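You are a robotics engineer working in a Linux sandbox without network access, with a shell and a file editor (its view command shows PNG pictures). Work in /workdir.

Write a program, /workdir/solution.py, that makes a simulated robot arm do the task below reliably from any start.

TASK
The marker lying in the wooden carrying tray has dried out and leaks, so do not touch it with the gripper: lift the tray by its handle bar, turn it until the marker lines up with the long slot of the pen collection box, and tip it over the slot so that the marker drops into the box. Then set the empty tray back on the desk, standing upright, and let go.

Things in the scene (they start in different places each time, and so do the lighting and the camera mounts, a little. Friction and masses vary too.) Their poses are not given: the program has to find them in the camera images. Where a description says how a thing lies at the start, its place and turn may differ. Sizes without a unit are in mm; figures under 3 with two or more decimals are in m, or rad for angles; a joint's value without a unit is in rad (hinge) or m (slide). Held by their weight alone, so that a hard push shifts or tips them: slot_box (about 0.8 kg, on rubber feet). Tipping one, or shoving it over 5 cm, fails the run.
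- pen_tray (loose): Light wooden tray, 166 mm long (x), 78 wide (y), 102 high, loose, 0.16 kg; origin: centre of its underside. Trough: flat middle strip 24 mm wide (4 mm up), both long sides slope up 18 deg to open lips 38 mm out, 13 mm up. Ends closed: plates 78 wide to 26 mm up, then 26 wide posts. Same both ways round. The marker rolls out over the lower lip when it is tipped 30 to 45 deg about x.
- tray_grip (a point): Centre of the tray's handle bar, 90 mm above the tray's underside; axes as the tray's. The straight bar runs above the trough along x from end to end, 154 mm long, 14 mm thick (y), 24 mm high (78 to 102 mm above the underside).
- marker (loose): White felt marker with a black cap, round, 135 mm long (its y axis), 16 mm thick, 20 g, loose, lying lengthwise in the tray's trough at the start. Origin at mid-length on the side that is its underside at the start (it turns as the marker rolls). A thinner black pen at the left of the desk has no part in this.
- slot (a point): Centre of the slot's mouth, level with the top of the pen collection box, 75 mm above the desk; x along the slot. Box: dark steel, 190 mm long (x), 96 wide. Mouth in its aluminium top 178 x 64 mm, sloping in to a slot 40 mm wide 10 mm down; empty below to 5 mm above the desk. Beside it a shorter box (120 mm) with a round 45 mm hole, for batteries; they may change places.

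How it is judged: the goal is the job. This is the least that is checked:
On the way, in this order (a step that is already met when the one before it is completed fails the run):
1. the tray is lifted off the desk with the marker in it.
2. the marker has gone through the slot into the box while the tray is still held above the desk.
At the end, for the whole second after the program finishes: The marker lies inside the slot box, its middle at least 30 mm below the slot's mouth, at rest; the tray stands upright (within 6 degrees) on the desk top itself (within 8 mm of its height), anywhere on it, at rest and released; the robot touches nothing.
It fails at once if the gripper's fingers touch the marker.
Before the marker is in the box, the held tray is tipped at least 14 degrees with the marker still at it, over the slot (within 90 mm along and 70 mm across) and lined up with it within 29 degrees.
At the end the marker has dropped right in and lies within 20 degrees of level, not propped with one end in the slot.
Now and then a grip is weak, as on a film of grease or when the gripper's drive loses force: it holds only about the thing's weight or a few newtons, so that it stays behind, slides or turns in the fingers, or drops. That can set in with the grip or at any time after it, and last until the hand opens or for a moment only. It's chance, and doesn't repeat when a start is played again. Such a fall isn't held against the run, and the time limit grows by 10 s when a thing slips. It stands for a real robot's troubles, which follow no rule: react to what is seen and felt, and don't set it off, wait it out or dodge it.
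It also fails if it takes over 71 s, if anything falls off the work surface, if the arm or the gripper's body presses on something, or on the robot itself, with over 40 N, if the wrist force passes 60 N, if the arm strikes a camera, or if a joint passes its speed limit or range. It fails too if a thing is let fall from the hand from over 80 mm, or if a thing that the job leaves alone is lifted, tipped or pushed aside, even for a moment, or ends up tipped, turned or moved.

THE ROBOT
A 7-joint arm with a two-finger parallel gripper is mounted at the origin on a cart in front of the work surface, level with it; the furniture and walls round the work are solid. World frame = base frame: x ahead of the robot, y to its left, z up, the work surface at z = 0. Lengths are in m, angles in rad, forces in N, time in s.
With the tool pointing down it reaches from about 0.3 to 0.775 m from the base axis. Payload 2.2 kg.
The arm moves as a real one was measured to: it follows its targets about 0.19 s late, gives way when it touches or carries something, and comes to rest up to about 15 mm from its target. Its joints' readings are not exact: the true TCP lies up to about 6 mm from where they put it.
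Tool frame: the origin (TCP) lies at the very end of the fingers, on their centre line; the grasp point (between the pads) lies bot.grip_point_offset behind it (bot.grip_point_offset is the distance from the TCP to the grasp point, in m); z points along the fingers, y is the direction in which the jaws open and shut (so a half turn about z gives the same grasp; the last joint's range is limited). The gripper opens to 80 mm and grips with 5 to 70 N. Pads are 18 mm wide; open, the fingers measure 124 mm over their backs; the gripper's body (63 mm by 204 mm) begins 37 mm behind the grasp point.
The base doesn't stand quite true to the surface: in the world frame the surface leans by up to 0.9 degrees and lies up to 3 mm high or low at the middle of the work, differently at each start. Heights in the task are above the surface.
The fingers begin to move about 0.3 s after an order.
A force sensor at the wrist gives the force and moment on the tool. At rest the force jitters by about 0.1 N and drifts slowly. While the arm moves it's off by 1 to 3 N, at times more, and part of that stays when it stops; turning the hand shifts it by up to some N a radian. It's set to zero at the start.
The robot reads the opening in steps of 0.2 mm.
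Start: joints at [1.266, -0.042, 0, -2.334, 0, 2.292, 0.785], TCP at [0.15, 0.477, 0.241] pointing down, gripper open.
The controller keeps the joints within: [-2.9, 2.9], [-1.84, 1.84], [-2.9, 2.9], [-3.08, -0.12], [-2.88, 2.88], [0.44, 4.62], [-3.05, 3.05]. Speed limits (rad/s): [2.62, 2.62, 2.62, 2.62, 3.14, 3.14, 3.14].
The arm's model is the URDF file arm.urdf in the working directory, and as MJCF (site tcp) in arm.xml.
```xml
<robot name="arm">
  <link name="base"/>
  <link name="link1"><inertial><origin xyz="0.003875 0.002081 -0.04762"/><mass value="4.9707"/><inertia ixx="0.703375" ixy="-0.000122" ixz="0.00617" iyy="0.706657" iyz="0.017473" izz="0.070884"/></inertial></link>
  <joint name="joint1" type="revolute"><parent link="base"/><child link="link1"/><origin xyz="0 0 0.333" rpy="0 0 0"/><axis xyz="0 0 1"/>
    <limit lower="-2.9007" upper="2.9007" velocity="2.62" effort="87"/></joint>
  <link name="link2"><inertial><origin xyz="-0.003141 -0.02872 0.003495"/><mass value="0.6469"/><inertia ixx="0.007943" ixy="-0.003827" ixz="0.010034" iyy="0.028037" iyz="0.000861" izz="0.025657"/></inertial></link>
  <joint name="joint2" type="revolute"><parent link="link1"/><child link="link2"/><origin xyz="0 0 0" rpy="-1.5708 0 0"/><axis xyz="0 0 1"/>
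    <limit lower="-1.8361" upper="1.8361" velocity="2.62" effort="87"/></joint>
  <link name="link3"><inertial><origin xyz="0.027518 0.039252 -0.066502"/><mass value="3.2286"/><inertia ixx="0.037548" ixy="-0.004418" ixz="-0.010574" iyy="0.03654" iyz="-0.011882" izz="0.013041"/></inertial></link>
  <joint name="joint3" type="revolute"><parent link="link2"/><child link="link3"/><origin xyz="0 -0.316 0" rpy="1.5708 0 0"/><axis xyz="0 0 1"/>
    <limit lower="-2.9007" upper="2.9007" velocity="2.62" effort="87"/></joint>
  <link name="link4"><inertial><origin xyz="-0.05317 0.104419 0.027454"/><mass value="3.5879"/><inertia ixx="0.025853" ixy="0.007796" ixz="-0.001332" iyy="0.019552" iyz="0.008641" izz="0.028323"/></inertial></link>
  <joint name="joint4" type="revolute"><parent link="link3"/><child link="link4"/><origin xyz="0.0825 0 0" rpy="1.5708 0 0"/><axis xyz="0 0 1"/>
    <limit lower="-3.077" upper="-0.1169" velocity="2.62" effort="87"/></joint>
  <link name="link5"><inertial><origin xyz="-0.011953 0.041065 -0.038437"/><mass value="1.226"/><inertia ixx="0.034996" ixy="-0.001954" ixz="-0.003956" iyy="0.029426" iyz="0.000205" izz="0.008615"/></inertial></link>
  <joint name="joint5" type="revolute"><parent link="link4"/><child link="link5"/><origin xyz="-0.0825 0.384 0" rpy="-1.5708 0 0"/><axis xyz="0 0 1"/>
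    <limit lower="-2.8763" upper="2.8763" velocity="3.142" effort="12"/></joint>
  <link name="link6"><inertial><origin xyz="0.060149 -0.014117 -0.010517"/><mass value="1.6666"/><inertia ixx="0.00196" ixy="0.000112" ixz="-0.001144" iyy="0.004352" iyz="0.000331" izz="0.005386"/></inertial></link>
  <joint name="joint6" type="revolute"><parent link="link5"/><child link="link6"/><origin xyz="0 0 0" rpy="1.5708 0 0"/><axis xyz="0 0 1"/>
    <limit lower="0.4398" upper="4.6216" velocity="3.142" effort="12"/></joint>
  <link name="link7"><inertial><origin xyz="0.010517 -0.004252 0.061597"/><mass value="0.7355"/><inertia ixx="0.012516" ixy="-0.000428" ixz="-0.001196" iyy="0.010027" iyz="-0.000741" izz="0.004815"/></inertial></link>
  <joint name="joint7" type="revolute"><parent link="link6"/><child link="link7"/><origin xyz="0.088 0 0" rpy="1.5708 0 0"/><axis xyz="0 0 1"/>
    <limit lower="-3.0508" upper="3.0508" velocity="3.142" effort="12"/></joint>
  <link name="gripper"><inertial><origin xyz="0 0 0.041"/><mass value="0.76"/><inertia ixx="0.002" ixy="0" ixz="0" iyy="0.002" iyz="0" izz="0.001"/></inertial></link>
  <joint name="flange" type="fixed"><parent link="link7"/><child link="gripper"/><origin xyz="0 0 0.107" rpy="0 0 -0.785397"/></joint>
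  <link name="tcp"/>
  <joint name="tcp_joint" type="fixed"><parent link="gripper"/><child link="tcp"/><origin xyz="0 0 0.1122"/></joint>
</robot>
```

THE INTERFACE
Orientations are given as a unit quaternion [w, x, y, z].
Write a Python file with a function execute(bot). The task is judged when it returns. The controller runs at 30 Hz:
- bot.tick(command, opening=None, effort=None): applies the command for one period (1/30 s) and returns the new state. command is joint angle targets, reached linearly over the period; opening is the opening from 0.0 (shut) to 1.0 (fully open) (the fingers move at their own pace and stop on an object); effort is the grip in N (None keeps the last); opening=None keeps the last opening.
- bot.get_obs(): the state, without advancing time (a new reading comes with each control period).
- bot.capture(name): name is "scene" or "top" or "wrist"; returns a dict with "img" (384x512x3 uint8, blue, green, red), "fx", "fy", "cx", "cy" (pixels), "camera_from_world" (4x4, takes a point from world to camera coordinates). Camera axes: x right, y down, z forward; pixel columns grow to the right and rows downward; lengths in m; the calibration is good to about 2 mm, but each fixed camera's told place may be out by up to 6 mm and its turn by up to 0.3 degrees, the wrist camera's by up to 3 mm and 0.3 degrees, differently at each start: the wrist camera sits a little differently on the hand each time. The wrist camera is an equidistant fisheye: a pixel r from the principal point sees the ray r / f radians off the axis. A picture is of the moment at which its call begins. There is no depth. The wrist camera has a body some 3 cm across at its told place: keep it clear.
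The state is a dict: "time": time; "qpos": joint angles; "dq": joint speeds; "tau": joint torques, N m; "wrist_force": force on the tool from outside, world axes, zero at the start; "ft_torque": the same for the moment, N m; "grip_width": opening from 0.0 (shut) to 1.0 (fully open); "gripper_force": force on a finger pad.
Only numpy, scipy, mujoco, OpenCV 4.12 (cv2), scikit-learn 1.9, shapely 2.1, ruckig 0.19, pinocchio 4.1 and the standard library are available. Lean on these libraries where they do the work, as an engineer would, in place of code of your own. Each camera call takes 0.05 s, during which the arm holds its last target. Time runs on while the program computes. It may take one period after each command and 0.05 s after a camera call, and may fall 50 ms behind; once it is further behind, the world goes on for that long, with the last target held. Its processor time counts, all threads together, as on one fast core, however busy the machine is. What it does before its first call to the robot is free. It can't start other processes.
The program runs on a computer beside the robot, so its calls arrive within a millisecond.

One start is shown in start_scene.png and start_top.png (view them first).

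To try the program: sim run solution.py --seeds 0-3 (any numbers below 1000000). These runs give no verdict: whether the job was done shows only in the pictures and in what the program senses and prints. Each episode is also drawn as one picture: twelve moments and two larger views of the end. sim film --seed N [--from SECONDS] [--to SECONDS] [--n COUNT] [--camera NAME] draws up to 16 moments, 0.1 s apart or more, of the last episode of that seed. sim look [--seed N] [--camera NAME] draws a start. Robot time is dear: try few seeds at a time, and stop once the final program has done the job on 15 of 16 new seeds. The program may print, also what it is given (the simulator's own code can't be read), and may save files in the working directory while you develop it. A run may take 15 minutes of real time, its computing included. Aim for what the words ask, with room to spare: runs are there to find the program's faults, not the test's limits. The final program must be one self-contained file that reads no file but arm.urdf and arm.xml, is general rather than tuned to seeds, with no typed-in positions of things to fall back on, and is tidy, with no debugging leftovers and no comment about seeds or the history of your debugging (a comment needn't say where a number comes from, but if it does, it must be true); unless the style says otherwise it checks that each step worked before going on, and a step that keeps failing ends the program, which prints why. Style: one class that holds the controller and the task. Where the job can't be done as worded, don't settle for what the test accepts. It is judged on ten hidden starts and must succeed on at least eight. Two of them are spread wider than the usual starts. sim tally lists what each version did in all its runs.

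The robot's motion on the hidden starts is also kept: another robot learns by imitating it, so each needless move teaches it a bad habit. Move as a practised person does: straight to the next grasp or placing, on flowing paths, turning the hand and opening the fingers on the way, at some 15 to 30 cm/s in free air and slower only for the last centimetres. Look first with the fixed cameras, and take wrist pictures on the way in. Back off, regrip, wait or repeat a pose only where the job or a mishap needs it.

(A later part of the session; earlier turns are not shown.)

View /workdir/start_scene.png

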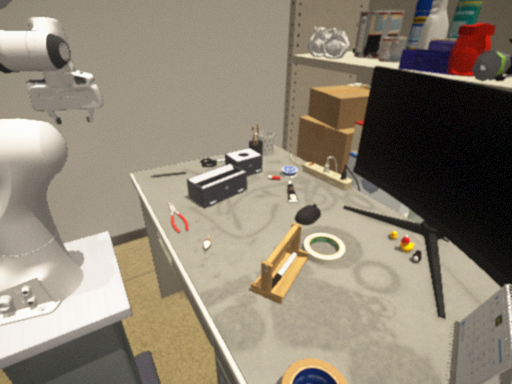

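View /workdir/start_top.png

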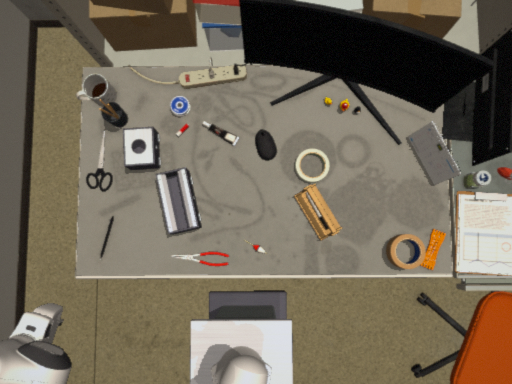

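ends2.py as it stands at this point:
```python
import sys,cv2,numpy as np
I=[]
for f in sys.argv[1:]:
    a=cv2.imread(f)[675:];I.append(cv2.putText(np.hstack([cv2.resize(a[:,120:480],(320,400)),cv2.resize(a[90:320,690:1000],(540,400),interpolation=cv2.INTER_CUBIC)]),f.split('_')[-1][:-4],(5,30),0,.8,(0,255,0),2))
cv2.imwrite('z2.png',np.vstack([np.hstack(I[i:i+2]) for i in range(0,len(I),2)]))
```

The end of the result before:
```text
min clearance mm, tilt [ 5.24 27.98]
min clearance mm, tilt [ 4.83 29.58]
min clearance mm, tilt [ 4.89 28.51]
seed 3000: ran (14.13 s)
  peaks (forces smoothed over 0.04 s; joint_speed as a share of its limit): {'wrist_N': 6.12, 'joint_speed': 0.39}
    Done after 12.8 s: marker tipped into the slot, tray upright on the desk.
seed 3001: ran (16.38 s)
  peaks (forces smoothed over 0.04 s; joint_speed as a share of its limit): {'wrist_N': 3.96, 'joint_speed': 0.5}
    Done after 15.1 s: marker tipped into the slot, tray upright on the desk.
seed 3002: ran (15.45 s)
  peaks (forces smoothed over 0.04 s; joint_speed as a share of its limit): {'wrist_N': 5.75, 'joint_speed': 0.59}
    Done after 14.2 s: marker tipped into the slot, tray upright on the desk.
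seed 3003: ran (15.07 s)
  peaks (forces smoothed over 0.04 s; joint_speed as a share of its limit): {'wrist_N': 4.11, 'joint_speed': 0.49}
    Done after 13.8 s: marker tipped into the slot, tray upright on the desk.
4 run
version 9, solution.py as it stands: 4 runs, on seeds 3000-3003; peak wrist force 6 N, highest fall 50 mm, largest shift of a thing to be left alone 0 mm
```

```bash
cd /workdir; sim run solution.py --seeds 3004-3009 | grep -v -e drawn -e printed:; sim tally solution.py | tail -1; sim run solution.py --seeds 3010-3015 | grep -v -e drawn -e printed:; sim tally solution.py | tail -1; python3 ends2.py $(for s in $(seq 3000 3007); do ls pics/film_*_$s.png; done); cp z2.png z3.png; python3 ends2.py $(for s in $(seq 3008 3015); do ls pics/film_*_$s.png; done)
```

View /workdir/z3.png

View /workdir/z2.png

```text
seed 3004: ran (15.38 s)
  peaks (forces smoothed over 0.04 s; joint_speed as a share of its limit): {'wrist_N': 3.12, 'joint_speed': 0.53}
    Done after 14.1 s: marker tipped into the slot, tray upright on the desk.
seed 3005: ran (16.02 s)
  peaks (forces smoothed over 0.04 s; joint_speed as a share of its limit): {'wrist_N': 3.18, 'joint_speed': 0.5}
    Done after 14.7 s: marker tipped into the slot, tray upright on the desk.
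seed 3006: ran (16.13 s)
  peaks (forces smoothed over 0.04 s; joint_speed as a share of its limit): {'wrist_N': 4.48, 'joint_speed': 0.5}
    Done after 14.8 s: marker tipped into the slot, tray upright on the desk.
seed 3007: ran (15.33 s)
  peaks (forces smoothed over 0.04 s; joint_speed as a share of its limit): {'wrist_N': 5.96, 'joint_speed': 0.56}
    Done after 14.0 s: marker tipped into the slot, tray upright on the desk.
seed 3008: ran (16.43 s)
  peaks (forces smoothed over 0.04 s; joint_speed as a share of its limit): {'wrist_N': 4.55, 'joint_speed': 0.58}
    Done after 15.1 s: marker tipped into the slot, tray upright on the desk.
seed 3009: ran (16.35 s)
  peaks (forces smoothed over 0.04 s; joint_speed as a share of its limit): {'wrist_N': 3.77, 'joint_speed': 0.45}
    Done after 15.1 s: marker tipped into the slot, tray upright on the desk.
6 run
version 9, solution.py as it stands: 10 runs, on seeds 3000-3009; peak wrist force 6 N, highest fall 56 mm, largest shift of a thing to be left alone 0 mm
seed 3010: ran (18.77 s)
  peaks (forces smoothed over 0.04 s; joint_speed as a share of its limit): {'wrist_N': 4.91, 'joint_speed': 0.41}
    5.4 s: the tray left the fingers.
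    Done after 17.5 s: marker tipped into the slot, tray upright on the desk.
seed 3011: ran (16.6 s)
  peaks (forces smoothed over 0.04 s; joint_speed as a share of its limit): {'wrist_N': 4.63, 'joint_speed': 0.48}
    Done after 15.3 s: marker tipped into the slot, tray upright on the desk.
seed 3012: ran (16.45 s)
  peaks (forces smoothed over 0.04 s; joint_speed as a share of its limit): {'wrist_N': 4.01, 'joint_speed': 0.46}
    Done after 15.2 s: marker tipped into the slot, tray upright on the desk.
seed 3013: ran (17.8 s)
  peaks (forces smoothed over 0.04 s; joint_speed as a share of its limit): {'wrist_N': 3.47, 'joint_speed': 0.46}
    Done after 16.5 s: marker tipped into the slot, tray upright on the desk.
seed 3014: ran (23.97 s)
  peaks (forces smoothed over 0.04 s; joint_speed as a share of its limit): {'wrist_N': 4.17, 'joint_speed': 0.35}
    8.2 s: the tray slipped in the fingers.
    15.8 s: the tray slipped in the fingers.
    Done after 22.7 s: marker tipped into the slot, tray upright on the desk.
seed 3015: ran (15.73 s)
  peaks (forces smoothed over 0.04 s; joint_speed as a share of its limit): {'wrist_N': 4.95, 'joint_speed': 0.44}
    Done after 14.4 s: marker tipped into the slot, tray upright on the desk.
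6 run
version 9, solution.py as it stands: 16 runs, on seeds 3000-3015; peak wrist force 6 N, highest fall 56 mm, largest shift of a thing to be left alone 0 mm
```

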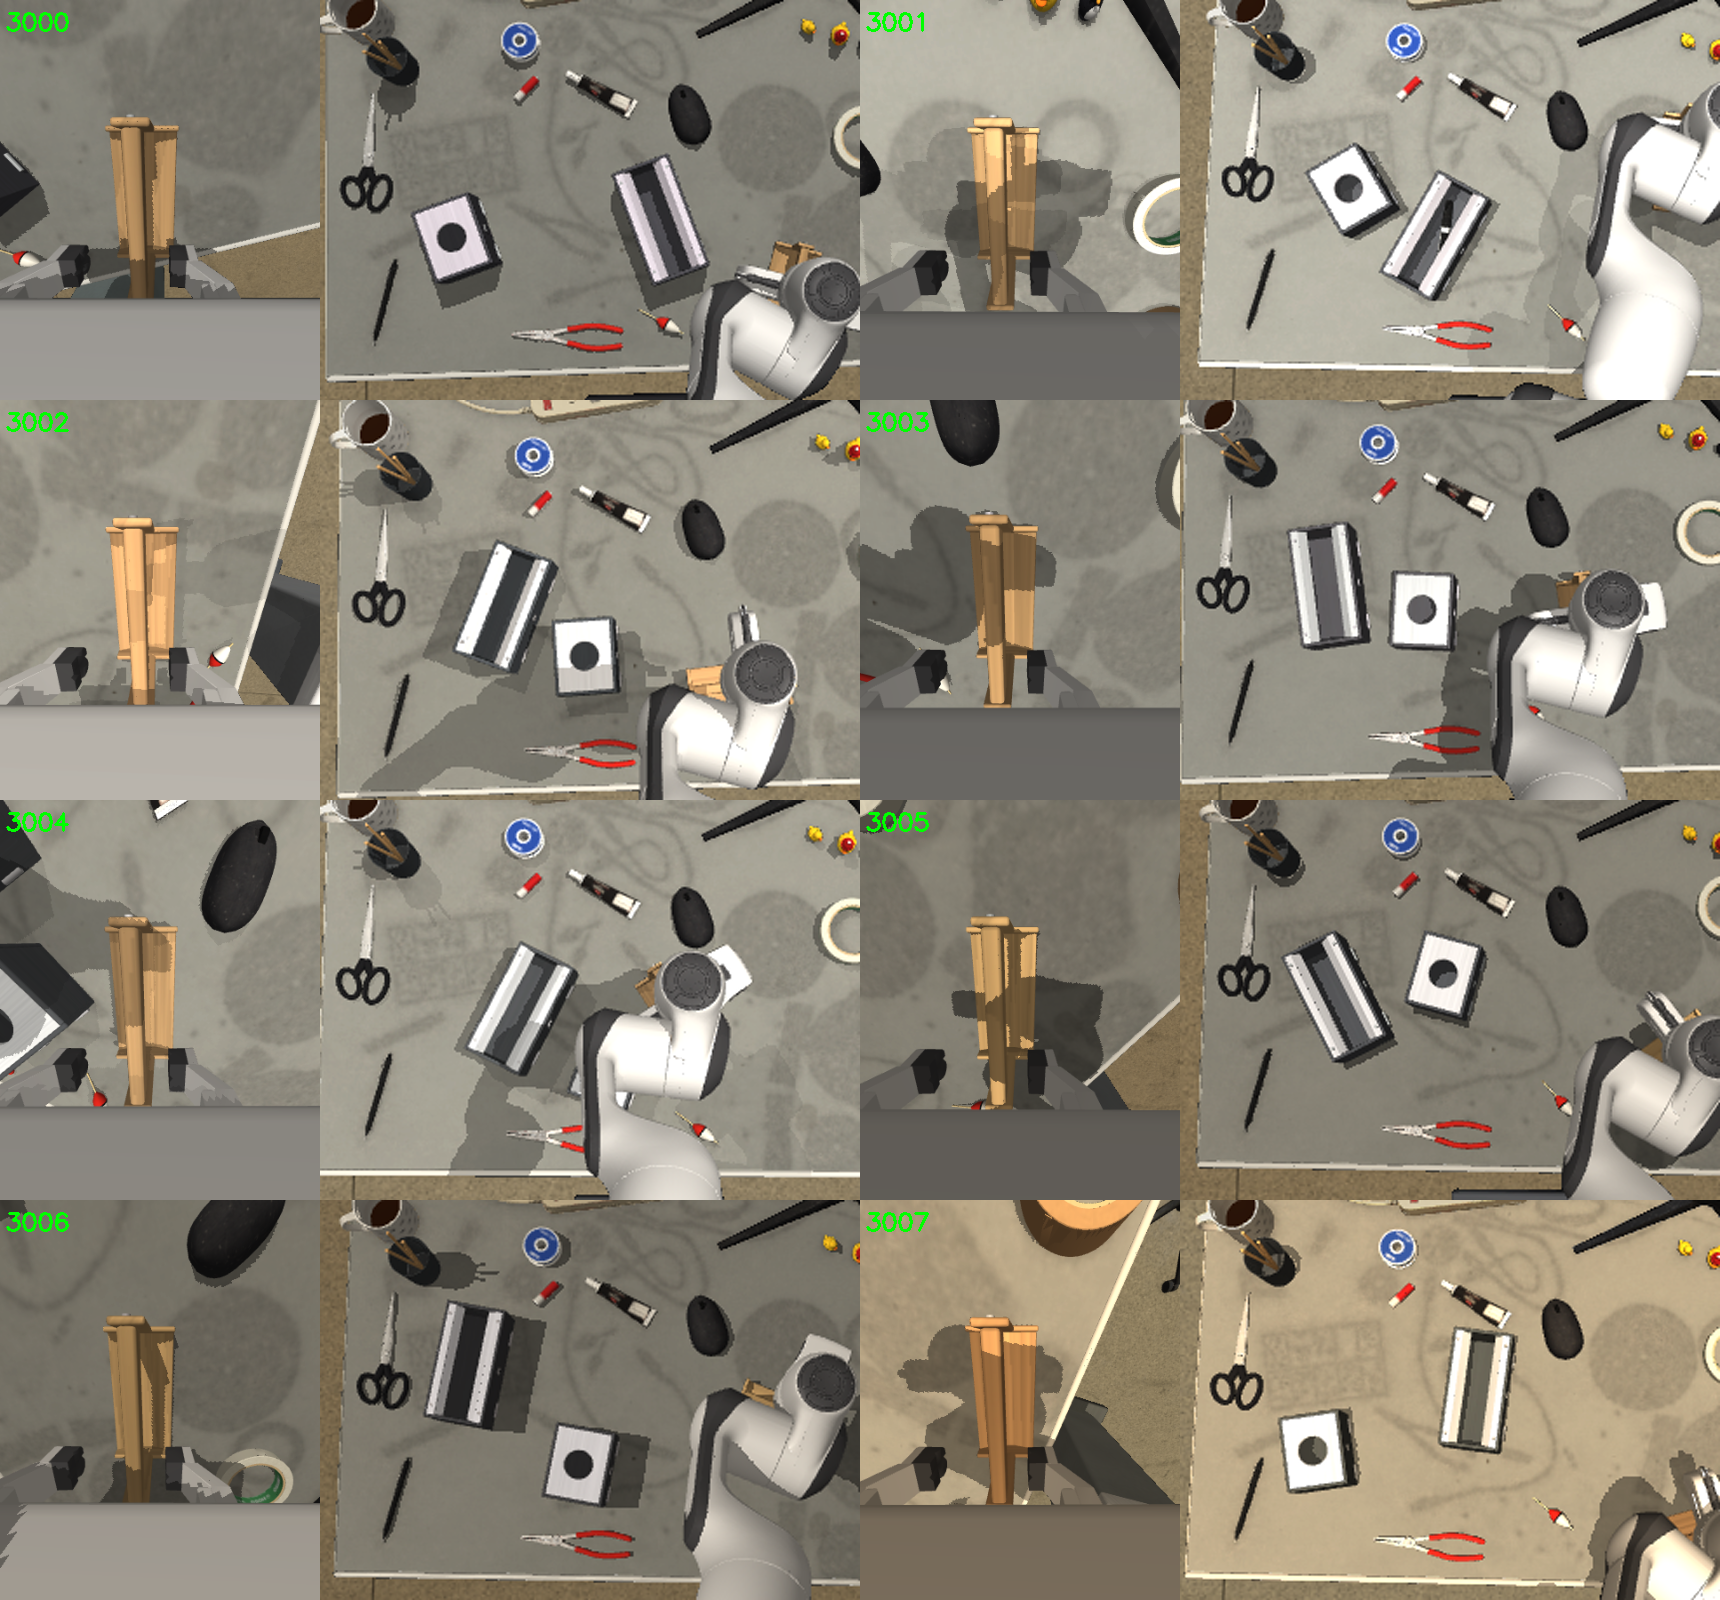

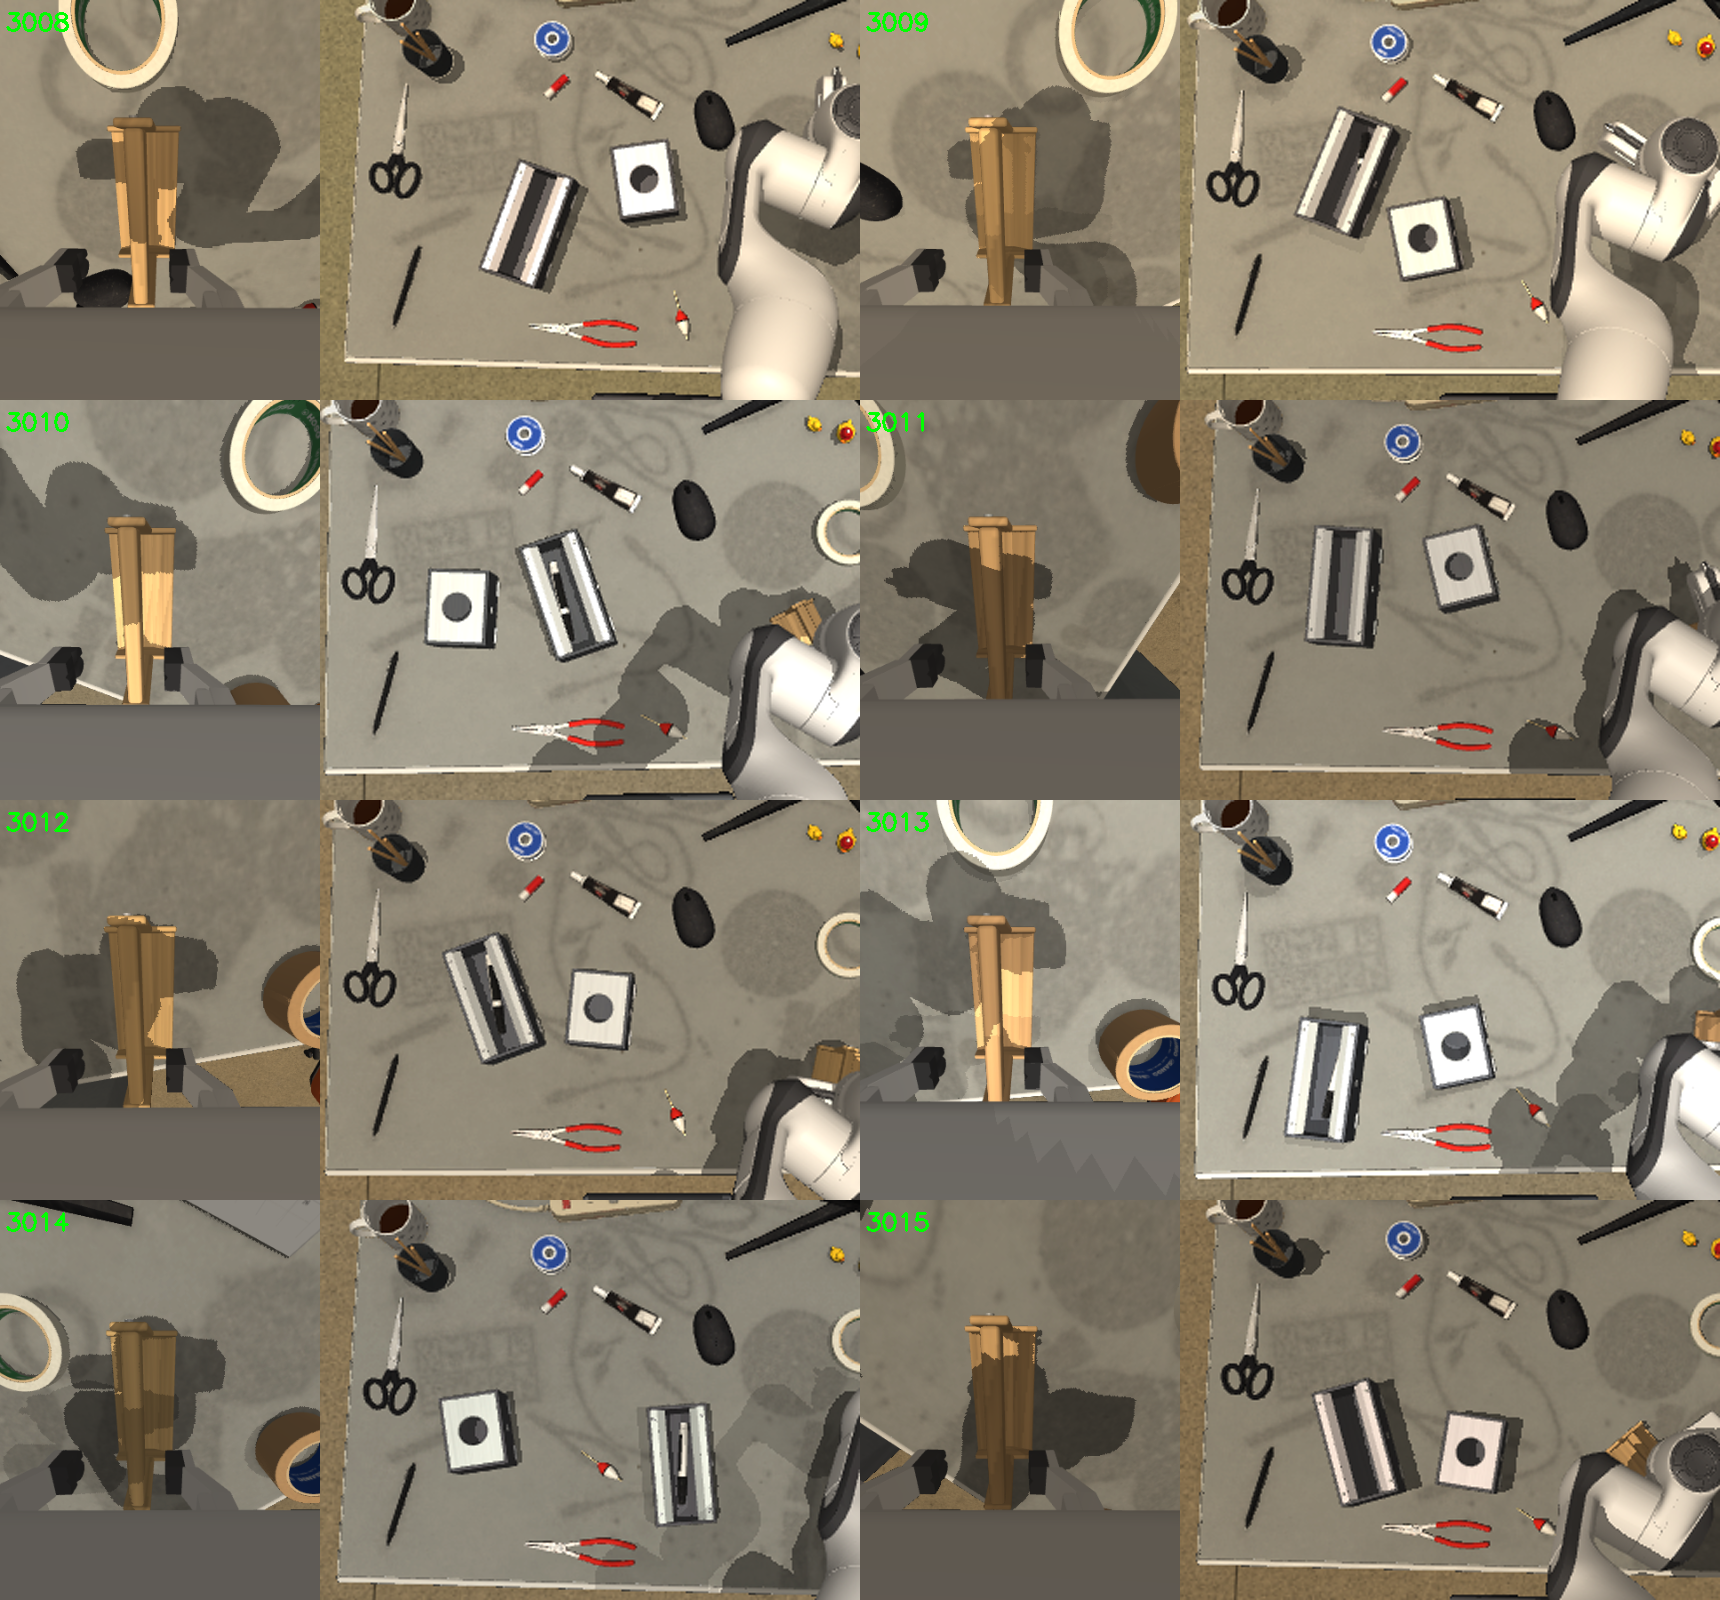

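```bash
cd /workdir; F=""; for a in "3000 7.4" "3002 8.0" "3003 7.8" "3004 7.9" "3005 8.3" "3006 8.4" "3007 7.9" "3008 8.6" "3011 8.7" "3015 8.1"; do set -- $a; F="$F $(sim film --seed $1 --from $2 --to $(python3 -c "print($2+1.8)") --n 16 --camera wrist | awk '{print $2}')"; done; python3 - $F <<'E'
import sys,cv2,numpy as np
R=[]
for f in sys.argv[1:]:
    a=cv2.imread(f);T=[a[225*i+35:225*i+185,300*j+120:300*j+240] for i in range(4) for j in range(4)]
    R.append(cv2.putText(np.hstack(T),f.split('_')[-1][:4],(2,14),0,.5,(0,255,0),2))
cv2.imwrite('z.png',np.vstack(R))
E
cp $(sim film --seed 3014 --from 5 --to 17 --n 16 --camera scene | awk '{print $2}') z2.png; sed -n 1,68p solution.py; grep -n "print(" solution.py
```

View /workdir/z.png

View /workdir/z2.png

```text
"""Tip the marker out of its carrying tray into the slot box, then put the tray back.

The top camera finds the tray and the slot. Wrist pictures taken on the move refine both and
show how the tray sits in the fingers. Paths are sums of overlapping strokes, so that legs blend
and corrections merge into the motion under way.

Poses are 4x4 matrices. The "hand" frame is the tool frame turned over: z points up the fingers.
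"""
import itertools
from collections import deque
from types import SimpleNamespace

import cv2
import mujoco
import numpy as np
from scipy import fft
from scipy.spatial.transform import Rotation

cv2.setNumThreads(1)

# Arm model for the feed-forward: a joint impedance plus one at the hand, behind a delay.
DT = 1 / 30
DELAY = 0.066
JOINT_STIFFNESS = np.diag([40.0, 30.0, 50.0, 25.0, 35.0, 25.0, 10.0])
JOINT_DAMPING = np.diag([5.5, 6.5, 6.3, 5.8, 3.7, 2.4, 1.2])
HAND_STIFFNESS = np.diag([400.0] * 3 + [15.0] * 3)
HAND_DAMPING = np.diag([37.0] * 3 + [2.0] * 3)
FRICTION = np.array([0.85, 1.15, 0.8, 0.7, 0.75, 0.68, 0.3])
FLANGE = np.array([0.0, 0.0, 0.112])
FEEDBACK_P, FEEDBACK_I = 0.6, 2.0
JOINT_LOW = np.array([-2.9, -1.84, -2.9, -3.08, -2.88, 0.44, -3.05]) + 0.05
JOINT_HIGH = np.array([2.9, 1.84, 2.9, -0.5, 2.88, 4.62, 3.05]) - 0.05  # elbow short of straight
USED_JOINTS = [0, 1, 3, 4, 5, 6]
MAX_JOINT_STEP = 2.3 * DT

# Path coordinates are x, y, z, yaw, pitch and roll.
XY, Z, YAW, TILT, ALL = [0, 1], [2], [3], [4, 5], list(range(6))
SPEED, TURN_RATE, RAMP_TIME = 0.28, 1.3, 0.6
BASE_CLEARANCE = 0.36

ATTEMPTS = 5
CONTACT_FORCE = 4.0
FULL_OPENING = 0.080
OPENING = 0.050
GRIP_FORCE = 45.0
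BAR_HEIGHT = 0.090
GRASP_HEIGHT = 0.086
TRAY_WEIGHT = 1.7
BOX_HEIGHT = 0.075
CARRY_HEIGHT = BOX_HEIGHT + 0.028

# The tray tips about its bottom edge on the wrist camera's side. It arrives level above the box.
# As it starts to tip, that edge swings to the slot's rim and sinks to the level of the mouth,
# which keeps the marker's drop short; its roll carries it to the middle of the slot.
POUR_EDGE = np.array([0.0, -0.039, 0.0])
ARRIVAL_SPOT = np.array([0.0, -0.013, 0.015])
POUR_SPOT = np.array([0.0, 0.021, -0.001])
SWING_ANGLE = np.radians(30)
POUR_ANGLES = np.radians([49, 56])

# How far each guess may be out: x, y, z, then turns about them.
FROM_SEARCH = np.array([0.02, 0.02, 0.001, 0.005, 0.005, 0.15])
ON_DESK = np.array([0.01, 0.01, 0.003, 0.005, 0.005, 0.04])
IN_FINGERS = np.array([0.006, 0.002, 0.006, 0.03, 0.1, 0.02])
ASTRAY = np.array([0.02, 0.02, 0.02, 0.2, 0.2, 0.15])
GOOD_FIT, SURE_FIT = 0.7, 0.8

# The coarse search runs on a plan view of everything within the arm's reach.
811:            print(f"{self.time:.1f} s: the tray {'left' if self.lost else 'slipped in'} the fingers.")
842:        print(f"Done after {self.time:.1f} s: marker tipped into the slot, tray upright on the desk.")
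849:        print(f"Stopped: {reason}.")
```

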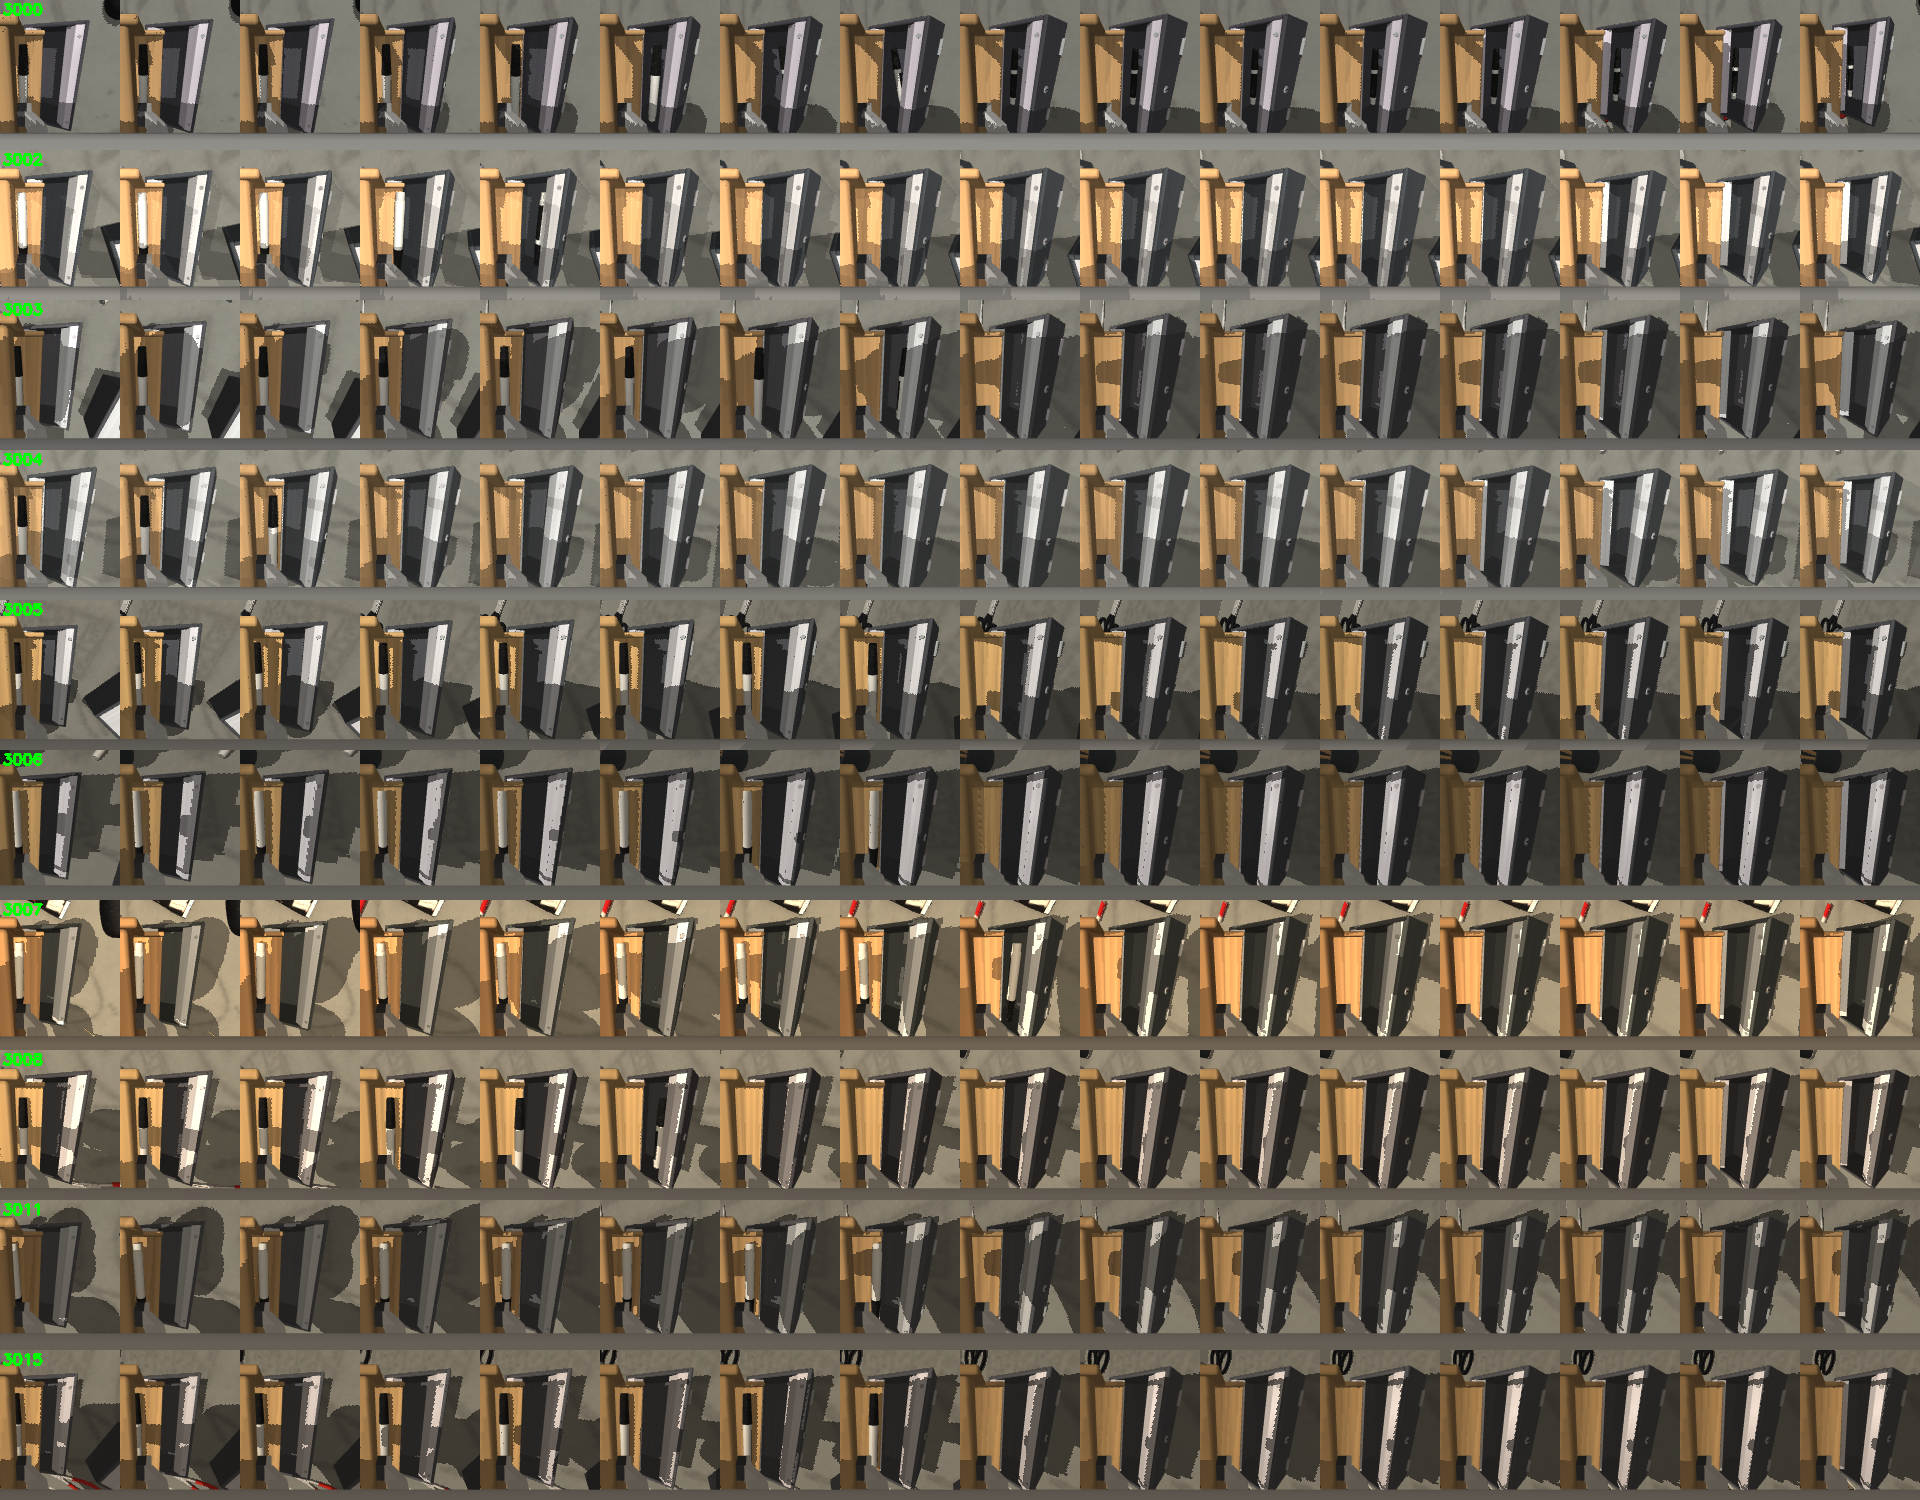

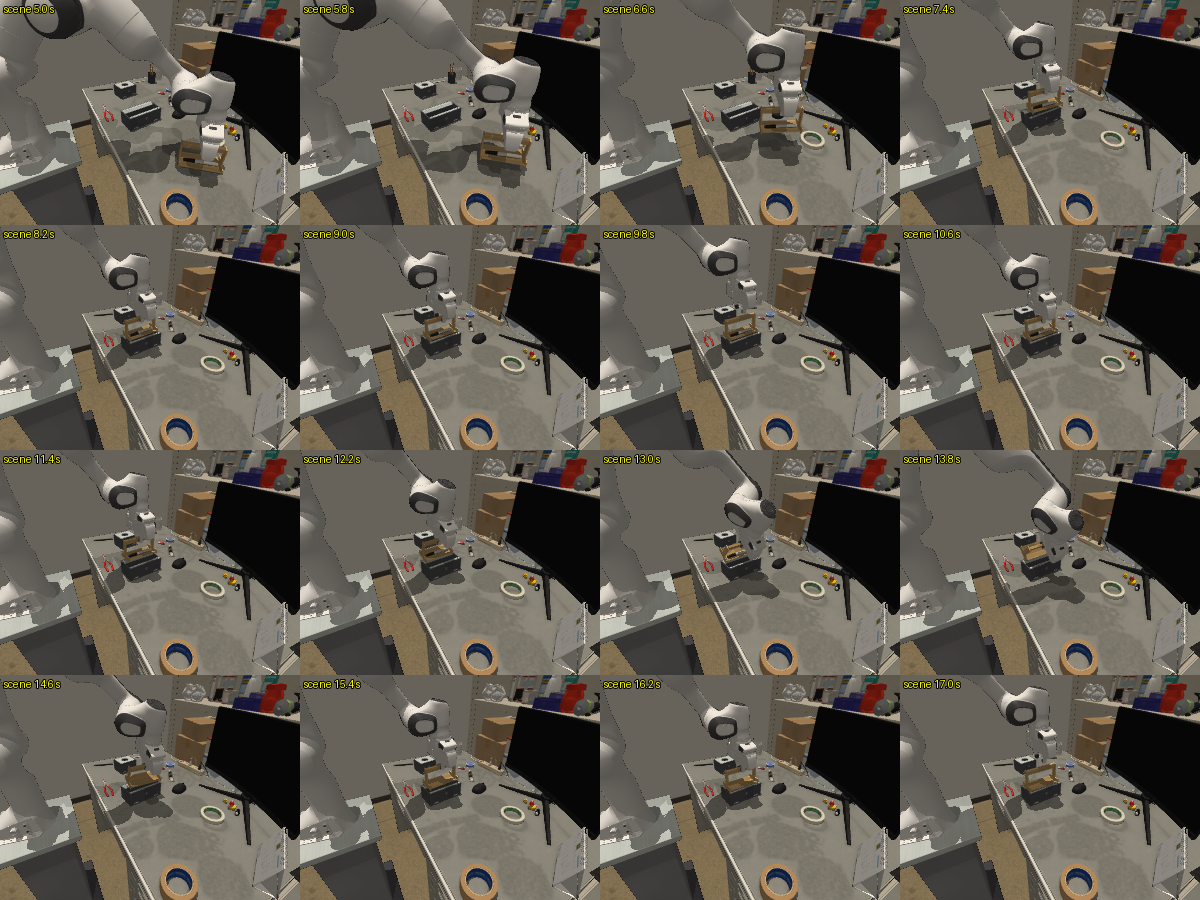

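```bash
cd /workdir; mkdir -p scratch; for f in *; do case $f in solution.py|arm.urdf|arm.xml|start_*.png|pics|scratch) ;; *) mv $f scratch/;; esac; done; ls; sim tally solution.py | tail -1
```

```text
arm.urdf
arm.xml
pics
scratch
solution.py
start_scene.png
start_top.png
version 9, solution.py as it stands: 16 runs, on seeds 3000-3015; peak wrist force 6 N, highest fall 56 mm, largest shift of a thing to be left alone 0 mm
```

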